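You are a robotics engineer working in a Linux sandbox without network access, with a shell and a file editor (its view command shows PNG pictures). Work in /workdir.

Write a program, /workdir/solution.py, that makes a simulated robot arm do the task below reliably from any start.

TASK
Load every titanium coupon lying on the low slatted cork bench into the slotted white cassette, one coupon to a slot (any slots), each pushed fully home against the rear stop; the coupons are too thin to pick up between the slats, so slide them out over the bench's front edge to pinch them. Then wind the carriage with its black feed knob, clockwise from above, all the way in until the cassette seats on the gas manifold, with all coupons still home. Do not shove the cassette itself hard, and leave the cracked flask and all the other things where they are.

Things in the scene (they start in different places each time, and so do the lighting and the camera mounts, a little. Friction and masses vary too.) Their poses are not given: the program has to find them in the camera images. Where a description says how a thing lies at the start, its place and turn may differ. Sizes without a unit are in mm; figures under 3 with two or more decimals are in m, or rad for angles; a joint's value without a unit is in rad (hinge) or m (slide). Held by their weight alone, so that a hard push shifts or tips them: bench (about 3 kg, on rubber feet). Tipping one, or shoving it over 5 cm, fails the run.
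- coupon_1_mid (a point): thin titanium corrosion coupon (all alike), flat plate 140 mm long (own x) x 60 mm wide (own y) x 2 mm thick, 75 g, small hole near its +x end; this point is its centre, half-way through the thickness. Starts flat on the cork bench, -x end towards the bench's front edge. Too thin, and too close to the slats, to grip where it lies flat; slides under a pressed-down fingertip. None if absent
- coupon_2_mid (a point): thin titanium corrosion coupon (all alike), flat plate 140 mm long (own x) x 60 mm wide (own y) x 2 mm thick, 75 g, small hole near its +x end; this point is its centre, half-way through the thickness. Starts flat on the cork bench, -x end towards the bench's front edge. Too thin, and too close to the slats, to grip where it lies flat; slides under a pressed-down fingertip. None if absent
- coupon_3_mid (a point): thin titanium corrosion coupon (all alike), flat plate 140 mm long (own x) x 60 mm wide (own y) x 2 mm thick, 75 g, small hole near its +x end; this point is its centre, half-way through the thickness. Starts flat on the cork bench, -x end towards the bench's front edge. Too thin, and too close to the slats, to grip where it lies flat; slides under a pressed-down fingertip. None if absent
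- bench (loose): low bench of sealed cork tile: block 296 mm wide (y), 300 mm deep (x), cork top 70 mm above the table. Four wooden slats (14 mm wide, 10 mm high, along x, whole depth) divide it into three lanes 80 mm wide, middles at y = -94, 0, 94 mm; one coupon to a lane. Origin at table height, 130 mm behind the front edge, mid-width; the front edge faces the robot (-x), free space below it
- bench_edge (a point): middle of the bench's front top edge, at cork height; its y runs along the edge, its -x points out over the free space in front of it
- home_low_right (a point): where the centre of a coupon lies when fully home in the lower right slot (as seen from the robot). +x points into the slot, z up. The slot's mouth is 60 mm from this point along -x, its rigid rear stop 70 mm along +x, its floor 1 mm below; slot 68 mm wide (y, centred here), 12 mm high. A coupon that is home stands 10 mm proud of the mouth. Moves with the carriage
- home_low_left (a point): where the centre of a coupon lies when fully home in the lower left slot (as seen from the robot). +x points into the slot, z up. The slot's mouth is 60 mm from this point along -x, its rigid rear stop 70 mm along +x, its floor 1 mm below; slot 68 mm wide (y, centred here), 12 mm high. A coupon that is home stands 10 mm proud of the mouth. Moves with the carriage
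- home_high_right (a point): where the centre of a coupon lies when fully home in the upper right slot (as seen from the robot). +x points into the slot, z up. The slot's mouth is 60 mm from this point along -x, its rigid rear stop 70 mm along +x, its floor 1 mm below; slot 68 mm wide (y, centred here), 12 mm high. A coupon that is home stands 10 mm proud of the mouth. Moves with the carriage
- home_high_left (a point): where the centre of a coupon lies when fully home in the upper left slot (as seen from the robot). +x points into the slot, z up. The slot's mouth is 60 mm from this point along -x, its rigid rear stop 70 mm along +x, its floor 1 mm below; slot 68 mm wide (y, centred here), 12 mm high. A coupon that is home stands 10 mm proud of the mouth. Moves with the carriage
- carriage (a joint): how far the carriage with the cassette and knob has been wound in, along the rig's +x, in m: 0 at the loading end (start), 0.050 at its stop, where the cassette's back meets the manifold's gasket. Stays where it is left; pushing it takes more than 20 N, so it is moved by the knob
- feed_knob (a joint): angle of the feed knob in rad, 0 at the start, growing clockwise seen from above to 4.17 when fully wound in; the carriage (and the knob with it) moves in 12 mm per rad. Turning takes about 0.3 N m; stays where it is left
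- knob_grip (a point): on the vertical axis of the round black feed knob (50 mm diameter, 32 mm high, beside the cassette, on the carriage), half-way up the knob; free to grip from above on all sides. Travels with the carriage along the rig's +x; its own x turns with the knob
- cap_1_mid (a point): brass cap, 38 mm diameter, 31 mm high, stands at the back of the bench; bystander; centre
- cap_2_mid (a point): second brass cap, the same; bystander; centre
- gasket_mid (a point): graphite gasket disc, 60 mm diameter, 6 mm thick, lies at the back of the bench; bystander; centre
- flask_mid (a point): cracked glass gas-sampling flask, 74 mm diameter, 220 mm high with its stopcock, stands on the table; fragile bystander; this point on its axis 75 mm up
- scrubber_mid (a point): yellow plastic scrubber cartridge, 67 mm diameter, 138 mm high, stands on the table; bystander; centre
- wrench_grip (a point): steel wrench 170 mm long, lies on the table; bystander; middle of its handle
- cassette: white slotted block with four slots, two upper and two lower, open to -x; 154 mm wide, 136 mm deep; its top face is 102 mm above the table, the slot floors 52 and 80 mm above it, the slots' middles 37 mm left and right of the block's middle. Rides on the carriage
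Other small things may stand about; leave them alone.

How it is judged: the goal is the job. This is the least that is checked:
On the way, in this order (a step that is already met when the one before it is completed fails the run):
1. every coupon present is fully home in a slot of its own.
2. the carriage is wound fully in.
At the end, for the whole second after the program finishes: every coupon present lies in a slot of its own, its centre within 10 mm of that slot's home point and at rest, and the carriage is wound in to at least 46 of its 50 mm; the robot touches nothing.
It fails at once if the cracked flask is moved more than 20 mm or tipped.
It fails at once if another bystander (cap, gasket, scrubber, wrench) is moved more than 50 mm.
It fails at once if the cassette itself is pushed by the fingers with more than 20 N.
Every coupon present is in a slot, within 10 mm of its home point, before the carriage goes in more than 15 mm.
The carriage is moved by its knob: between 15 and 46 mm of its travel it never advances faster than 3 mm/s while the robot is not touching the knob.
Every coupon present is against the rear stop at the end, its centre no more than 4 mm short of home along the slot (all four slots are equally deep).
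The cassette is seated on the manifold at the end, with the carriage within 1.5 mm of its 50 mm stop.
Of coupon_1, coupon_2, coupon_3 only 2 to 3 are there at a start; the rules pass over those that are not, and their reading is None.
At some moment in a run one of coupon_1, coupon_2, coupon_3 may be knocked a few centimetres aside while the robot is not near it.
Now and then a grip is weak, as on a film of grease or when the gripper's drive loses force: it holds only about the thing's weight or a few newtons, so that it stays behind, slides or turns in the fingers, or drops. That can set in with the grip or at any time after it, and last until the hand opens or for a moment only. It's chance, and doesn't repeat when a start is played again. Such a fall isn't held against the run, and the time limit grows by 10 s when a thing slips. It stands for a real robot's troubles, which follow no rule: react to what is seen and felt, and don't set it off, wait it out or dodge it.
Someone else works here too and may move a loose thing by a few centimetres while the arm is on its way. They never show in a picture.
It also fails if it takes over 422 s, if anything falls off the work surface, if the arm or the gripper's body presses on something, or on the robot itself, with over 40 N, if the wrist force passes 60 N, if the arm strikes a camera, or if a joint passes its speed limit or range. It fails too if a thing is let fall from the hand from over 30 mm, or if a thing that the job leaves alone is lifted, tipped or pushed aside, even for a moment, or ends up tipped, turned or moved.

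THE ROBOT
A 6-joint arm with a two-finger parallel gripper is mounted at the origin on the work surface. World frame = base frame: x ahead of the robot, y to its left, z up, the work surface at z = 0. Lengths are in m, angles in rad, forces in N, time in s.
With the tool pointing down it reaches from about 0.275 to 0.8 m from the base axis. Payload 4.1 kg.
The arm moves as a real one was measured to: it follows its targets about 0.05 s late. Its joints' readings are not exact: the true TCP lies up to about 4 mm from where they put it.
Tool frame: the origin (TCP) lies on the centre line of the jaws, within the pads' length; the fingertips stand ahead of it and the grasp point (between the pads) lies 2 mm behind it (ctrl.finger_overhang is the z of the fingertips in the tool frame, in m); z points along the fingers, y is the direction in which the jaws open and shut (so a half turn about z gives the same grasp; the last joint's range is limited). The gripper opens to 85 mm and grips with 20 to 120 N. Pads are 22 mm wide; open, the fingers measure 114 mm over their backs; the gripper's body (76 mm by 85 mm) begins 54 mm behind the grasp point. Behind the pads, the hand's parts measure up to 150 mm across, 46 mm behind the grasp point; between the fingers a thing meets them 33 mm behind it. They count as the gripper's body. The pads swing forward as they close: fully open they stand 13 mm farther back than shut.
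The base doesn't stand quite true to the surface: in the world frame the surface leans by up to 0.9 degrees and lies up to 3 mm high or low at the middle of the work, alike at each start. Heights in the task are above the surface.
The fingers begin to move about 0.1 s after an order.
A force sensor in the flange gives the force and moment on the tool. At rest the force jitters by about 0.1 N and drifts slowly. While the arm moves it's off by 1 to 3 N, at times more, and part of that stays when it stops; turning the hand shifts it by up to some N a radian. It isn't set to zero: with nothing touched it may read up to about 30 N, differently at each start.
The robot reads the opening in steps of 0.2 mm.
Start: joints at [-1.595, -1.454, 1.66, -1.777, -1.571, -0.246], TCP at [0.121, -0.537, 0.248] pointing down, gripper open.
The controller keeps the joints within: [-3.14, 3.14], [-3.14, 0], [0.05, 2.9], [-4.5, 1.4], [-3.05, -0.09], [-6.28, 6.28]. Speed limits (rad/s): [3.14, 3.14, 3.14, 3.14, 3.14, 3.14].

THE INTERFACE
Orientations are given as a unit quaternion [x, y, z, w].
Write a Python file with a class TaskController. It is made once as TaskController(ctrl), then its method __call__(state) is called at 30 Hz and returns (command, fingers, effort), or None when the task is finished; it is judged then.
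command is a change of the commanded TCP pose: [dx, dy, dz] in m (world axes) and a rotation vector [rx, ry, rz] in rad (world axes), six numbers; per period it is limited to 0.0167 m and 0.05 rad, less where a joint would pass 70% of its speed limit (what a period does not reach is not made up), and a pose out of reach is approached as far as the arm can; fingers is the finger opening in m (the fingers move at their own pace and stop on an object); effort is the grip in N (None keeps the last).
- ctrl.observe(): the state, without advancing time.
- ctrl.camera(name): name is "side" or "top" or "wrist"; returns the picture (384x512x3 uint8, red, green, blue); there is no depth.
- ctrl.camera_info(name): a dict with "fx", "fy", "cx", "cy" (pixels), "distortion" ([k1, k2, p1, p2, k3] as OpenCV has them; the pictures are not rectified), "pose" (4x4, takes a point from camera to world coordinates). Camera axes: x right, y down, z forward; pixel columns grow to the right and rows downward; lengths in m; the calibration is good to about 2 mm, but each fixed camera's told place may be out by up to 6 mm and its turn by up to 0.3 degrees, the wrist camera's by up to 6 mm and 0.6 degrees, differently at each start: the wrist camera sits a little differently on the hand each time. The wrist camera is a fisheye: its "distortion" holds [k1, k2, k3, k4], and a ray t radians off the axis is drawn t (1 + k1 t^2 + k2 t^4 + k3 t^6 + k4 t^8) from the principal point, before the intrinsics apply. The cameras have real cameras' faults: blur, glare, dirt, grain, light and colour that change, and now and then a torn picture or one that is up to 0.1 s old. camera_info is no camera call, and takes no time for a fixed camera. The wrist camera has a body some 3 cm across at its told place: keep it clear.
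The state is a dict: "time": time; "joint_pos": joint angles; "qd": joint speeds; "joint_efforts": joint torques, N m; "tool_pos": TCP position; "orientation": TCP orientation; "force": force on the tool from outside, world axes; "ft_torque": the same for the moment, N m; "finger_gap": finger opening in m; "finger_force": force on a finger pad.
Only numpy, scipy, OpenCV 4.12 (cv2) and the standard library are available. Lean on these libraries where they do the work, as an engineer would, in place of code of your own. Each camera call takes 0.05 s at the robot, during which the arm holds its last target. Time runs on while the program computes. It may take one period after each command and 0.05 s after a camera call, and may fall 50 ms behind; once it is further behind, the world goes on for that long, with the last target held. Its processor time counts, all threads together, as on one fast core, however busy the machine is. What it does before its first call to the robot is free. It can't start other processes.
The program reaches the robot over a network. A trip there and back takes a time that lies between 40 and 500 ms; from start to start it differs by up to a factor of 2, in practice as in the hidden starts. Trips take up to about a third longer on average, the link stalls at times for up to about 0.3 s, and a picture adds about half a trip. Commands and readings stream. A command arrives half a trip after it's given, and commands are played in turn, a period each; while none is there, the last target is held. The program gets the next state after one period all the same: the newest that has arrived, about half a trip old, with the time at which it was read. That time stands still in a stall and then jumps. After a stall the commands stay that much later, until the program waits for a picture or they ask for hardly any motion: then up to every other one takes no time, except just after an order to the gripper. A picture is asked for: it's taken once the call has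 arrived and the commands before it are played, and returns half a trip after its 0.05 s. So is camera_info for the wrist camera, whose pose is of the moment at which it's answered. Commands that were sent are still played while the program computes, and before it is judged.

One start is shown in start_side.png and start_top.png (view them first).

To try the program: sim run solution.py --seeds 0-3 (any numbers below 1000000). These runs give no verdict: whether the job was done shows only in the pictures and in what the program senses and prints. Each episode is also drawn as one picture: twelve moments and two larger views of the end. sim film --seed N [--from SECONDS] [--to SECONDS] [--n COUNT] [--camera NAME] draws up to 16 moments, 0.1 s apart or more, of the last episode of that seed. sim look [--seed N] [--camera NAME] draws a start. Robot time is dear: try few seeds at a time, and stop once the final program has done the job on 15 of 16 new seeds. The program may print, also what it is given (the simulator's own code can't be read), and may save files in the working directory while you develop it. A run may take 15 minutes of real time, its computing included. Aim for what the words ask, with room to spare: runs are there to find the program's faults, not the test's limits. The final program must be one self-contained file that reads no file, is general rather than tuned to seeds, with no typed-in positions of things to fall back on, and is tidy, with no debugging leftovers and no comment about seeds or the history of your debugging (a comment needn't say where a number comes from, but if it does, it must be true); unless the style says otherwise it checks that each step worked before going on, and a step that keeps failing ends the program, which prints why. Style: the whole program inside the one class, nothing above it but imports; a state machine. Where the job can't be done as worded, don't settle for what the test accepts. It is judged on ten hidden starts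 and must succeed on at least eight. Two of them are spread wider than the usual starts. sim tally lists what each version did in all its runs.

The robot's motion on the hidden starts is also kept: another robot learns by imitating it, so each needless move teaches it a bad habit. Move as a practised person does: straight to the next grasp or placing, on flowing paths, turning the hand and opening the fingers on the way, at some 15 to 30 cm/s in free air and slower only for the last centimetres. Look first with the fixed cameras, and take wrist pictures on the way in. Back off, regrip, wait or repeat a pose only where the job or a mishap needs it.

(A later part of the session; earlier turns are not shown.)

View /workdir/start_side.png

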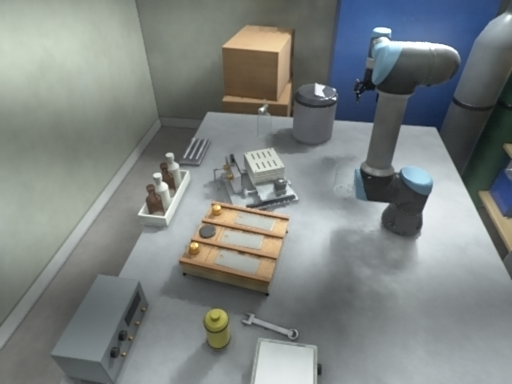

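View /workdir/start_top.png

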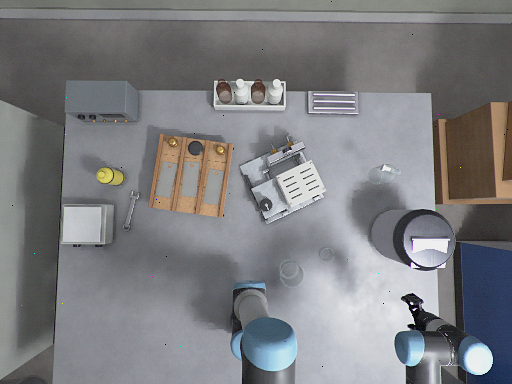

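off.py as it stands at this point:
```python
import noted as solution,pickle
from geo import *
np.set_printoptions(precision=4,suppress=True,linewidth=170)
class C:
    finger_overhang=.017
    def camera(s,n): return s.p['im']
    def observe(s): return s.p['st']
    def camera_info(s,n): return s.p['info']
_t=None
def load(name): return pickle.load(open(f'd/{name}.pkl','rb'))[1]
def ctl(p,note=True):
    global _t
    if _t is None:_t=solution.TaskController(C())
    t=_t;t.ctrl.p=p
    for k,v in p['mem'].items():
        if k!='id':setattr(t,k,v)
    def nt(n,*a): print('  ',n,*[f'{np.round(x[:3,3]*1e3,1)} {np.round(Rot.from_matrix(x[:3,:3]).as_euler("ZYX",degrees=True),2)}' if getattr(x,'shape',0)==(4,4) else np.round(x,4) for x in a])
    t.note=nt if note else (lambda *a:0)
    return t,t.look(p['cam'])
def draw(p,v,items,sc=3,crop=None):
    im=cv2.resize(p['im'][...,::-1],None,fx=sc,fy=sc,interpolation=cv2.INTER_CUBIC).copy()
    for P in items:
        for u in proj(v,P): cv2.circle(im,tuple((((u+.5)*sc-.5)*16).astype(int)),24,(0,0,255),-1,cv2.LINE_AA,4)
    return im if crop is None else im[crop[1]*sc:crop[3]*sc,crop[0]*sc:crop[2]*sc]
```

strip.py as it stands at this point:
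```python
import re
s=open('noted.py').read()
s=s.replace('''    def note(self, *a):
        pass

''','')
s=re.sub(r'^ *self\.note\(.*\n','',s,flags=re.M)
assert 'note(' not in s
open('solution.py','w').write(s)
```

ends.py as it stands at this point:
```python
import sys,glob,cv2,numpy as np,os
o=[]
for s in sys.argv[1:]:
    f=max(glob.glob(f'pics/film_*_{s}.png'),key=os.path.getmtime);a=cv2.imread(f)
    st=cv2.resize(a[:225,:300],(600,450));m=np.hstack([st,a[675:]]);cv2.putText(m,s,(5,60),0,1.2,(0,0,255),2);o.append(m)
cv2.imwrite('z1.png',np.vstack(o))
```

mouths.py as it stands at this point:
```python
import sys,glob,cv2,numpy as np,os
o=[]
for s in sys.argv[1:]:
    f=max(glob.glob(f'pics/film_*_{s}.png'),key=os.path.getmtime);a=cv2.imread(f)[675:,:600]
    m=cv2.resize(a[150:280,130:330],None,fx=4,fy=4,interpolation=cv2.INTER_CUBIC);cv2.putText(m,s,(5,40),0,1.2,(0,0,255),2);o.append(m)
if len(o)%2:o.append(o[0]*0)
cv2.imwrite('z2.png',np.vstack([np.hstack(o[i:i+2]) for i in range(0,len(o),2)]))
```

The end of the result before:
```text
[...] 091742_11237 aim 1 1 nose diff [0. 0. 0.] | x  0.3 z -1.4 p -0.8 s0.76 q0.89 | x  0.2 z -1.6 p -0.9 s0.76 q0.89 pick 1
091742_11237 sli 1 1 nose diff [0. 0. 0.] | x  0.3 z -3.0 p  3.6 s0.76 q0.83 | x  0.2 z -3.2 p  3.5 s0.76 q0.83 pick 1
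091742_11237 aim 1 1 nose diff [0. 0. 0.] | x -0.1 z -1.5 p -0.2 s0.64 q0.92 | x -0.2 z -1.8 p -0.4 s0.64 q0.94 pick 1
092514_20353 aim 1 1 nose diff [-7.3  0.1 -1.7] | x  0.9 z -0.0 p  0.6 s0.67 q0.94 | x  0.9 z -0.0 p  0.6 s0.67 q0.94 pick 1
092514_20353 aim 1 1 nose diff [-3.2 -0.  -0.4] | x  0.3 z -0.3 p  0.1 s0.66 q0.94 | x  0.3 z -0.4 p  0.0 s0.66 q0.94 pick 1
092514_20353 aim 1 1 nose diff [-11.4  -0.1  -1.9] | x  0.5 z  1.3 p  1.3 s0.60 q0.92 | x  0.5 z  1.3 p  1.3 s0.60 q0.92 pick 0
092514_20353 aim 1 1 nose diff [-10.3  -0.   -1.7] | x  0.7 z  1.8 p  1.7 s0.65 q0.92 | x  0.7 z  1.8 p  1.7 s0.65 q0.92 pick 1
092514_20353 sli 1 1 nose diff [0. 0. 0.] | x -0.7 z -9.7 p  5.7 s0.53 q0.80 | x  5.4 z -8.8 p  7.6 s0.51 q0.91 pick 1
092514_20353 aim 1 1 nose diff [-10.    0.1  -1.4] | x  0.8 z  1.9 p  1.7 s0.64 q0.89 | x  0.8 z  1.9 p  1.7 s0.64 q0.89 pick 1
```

```bash
cd /workdir && cat > t14.py <<'E'
from off import *
import glob,os,noted_old
o=noted_old.TaskController(C());o.note=lambda *a:0
D=[];bad=0
for f in sorted(glob.glob('d/0*.pkl'),key=os.path.getmtime)[7:]:
    for p in load(f[2:-4]):
        if p['tag'].startswith('locate'):
            t,v=ctl(p,False);o.ctrl.p=p
            for k,x in p['mem'].items(): setattr(o,k,x)
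            w=o.look('wrist');a,b=t.find_bench(v),o.find_bench(w);A,B=t.find_coupons(v),o.find_coupons(w)
            if a!=b or len(A)!=len(B): bad+=1;print(f,p['tag'],a,b,len(A),len(B));continue
            k=lambda c:c[1,3]
            D+=[np.abs((t.bench@x-o.bench@y)[:3,3]).max() for x,y in zip(sorted(A,key=k),sorted(B,key=k))]
print(len(D),bad,np.max(D)*1e3)
E
python3 t14.py; python3 strip.py; awk 'length>120' solution.py; md5sum solution.py; sim run solution.py --seeds 113,116-119 | grep -v -e drawn -e printed; sim tally | tail -1; python3 ends.py 116 117 118 119; python3 mouths.py 113 116 117 118 119
```

View /workdir/z1.png

View /workdir/z2.png

```text
226 0 0.0034484926090261325
0c2834d45e6f0326389a921f313aaecb  solution.py
seed 113: ran (51.62 s, 1.66 s of it while the program computed)
  peaks (forces smoothed over 0.04 s; joint_speed as a share of its limit): {'wrist_N': 18.92, 'joint_speed': 0.41}
    Done: 2 coupons home, carriage in by 50.0 mm.
seed 116: ran (62.88 s, 1.68 s of it while the program computed)
  peaks (forces smoothed over 0.04 s; joint_speed as a share of its limit): {'wrist_N': 19.02, 'joint_speed': 0.41}
    Done: 3 coupons home, carriage in by 49.7 mm.
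seed 117: ran (50.03 s, 1.52 s of it while the program computed)
  peaks (forces smoothed over 0.04 s; joint_speed as a share of its limit): {'wrist_N': 16.75, 'joint_speed': 0.41}
    Done: 2 coupons home, carriage in by 49.8 mm.
seed 118: ran (68.83 s, 1.77 s of it while the program computed)
  peaks (forces smoothed over 0.04 s; joint_speed as a share of its limit): {'wrist_N': 17.77, 'joint_speed': 0.41}; upsets: ['coupon_2 knocked at 40.9 s']
    Done: 3 coupons home, carriage in by 49.9 mm.
seed 119: ran (48.68 s, 1.72 s of it while the program computed)
  peaks (forces smoothed over 0.04 s; joint_speed as a share of its limit): {'wrist_N': 17.87, 'joint_speed': 0.41}; upsets: ['coupon_2 knocked at 46.5 s']
    Done: 2 coupons home, carriage in by 49.9 mm.
5 run
version 22, solution.py as it stands: 5 runs, on seeds 113,116-119; peak wrist force 19 N, highest fall 1 mm, largest shift of a thing to be left alone 0 mm
```

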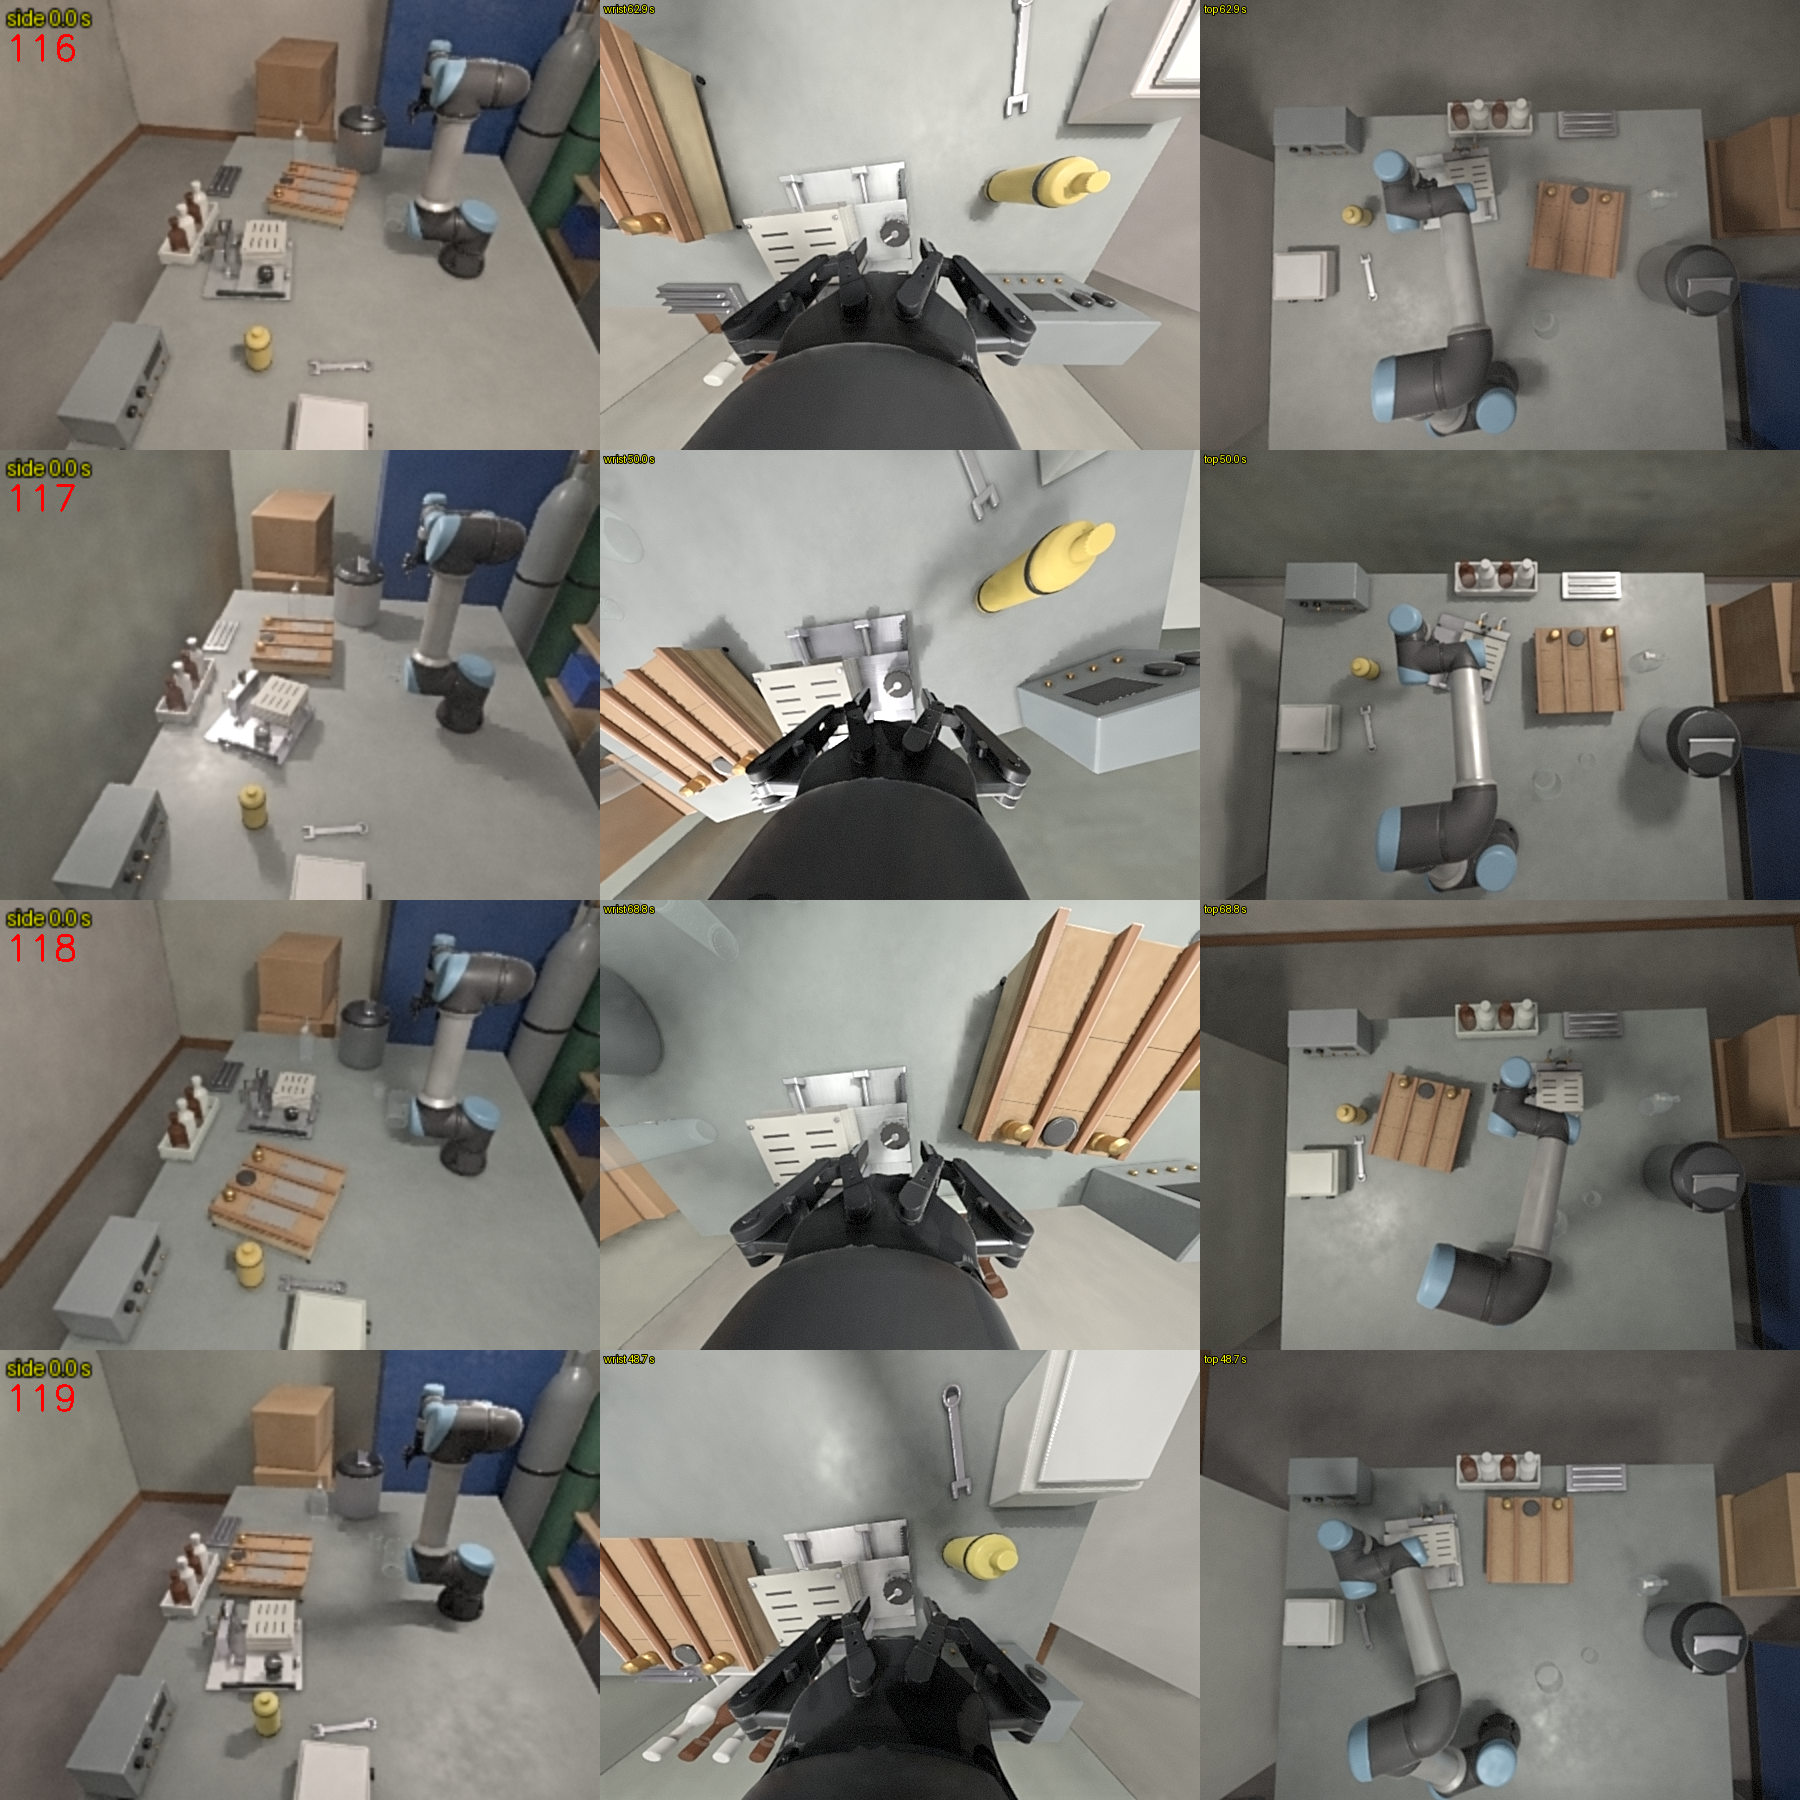

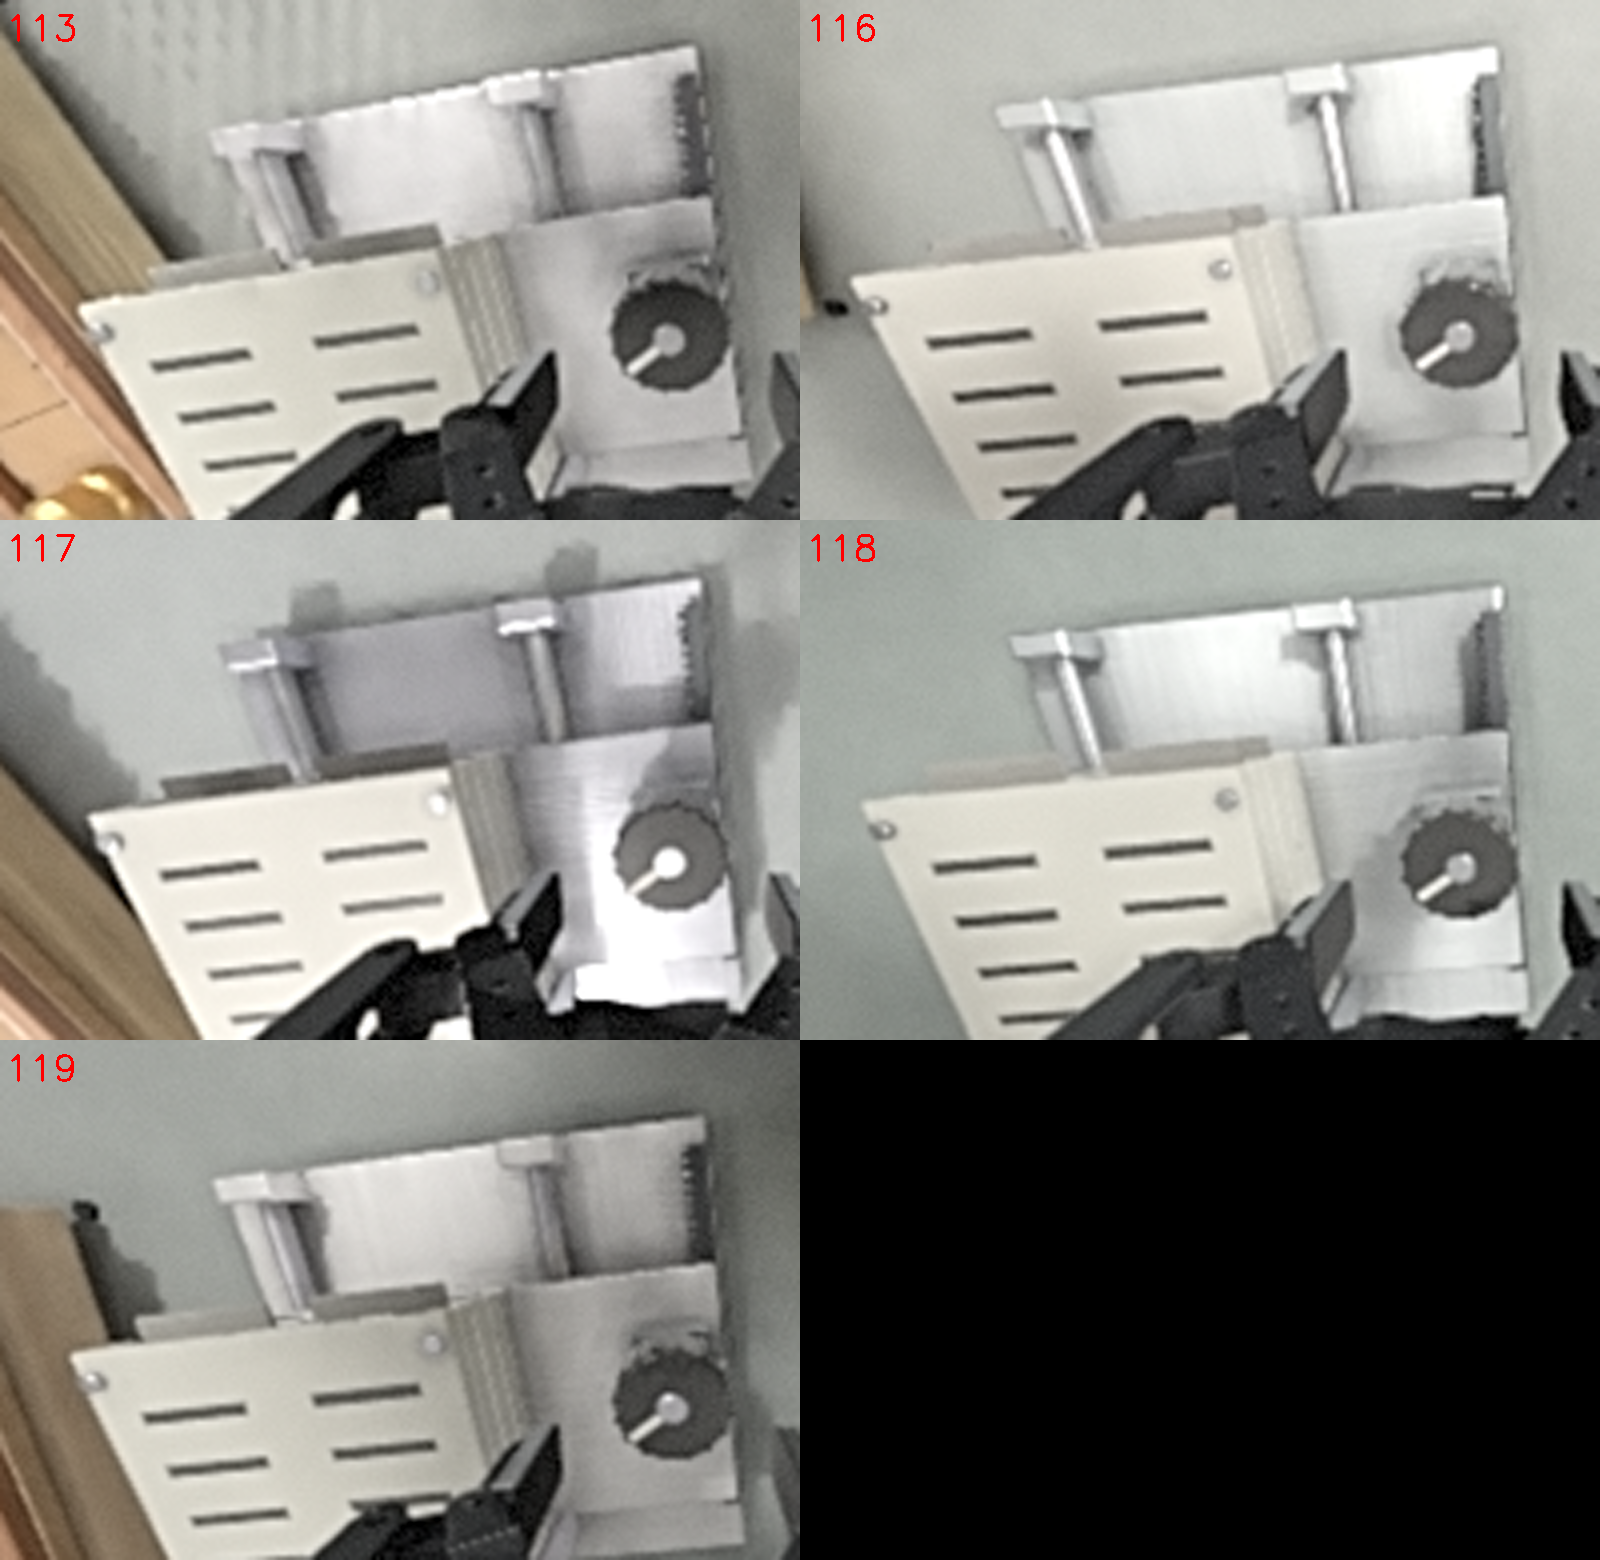

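```bash
cd /workdir && sim run solution.py --seeds 120-123 | grep -v -e drawn -e printed; sim tally | tail -1; python3 ends.py 120 121 122 123; python3 mouths.py 120 121 122 123
```

View /workdir/z1.png

View /workdir/z2.png

```text
seed 120: ran (26.13 s, 10.33 s of it while the program computed)
  peaks (forces smoothed over 0.04 s; joint_speed as a share of its limit): {'wrist_N': 12.21, 'joint_speed': 0.3}
    4.8 s: the coupon has left its lane.
    10.4 s: the coupon is not on the bench.
    11.9 s: the lost coupon is not seen.
    13.8 s: the lost coupon is not seen.
    16.4 s: the lost coupon is not seen.
    19.1 s: the lost coupon is not seen.
    Giving up: the lost coupon is not seen.
seed 121: ran (46.96 s, 1.88 s of it while the program computed)
  peaks (forces smoothed over 0.04 s; joint_speed as a share of its limit): {'wrist_N': 20.3, 'joint_speed': 0.41}
    Done: 2 coupons home, carriage in by 50.1 mm.
seed 122: ran (71.43 s, 1.83 s of it while the program computed)
  peaks (forces smoothed over 0.04 s; joint_speed as a share of its limit): {'wrist_N': 18.88, 'joint_speed': 0.41}; upsets: ['coupon_3 knocked at 42.8 s']
    Done: 3 coupons home, carriage in by 49.8 mm.
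seed 123: ran (55.68 s, 1.86 s of it while the program computed)
  peaks (forces smoothed over 0.04 s; joint_speed as a share of its limit): {'wrist_N': 19.51, 'joint_speed': 0.41}
    31.7 s: the coupon slips in the fingers.
    Done: 2 coupons home, carriage in by 50.0 mm.
4 run
version 22, solution.py as it stands: 9 runs, on seeds 113,116-123; peak wrist force 20 N, highest fall 2 mm, largest shift of a thing to be left alone 0 mm
```

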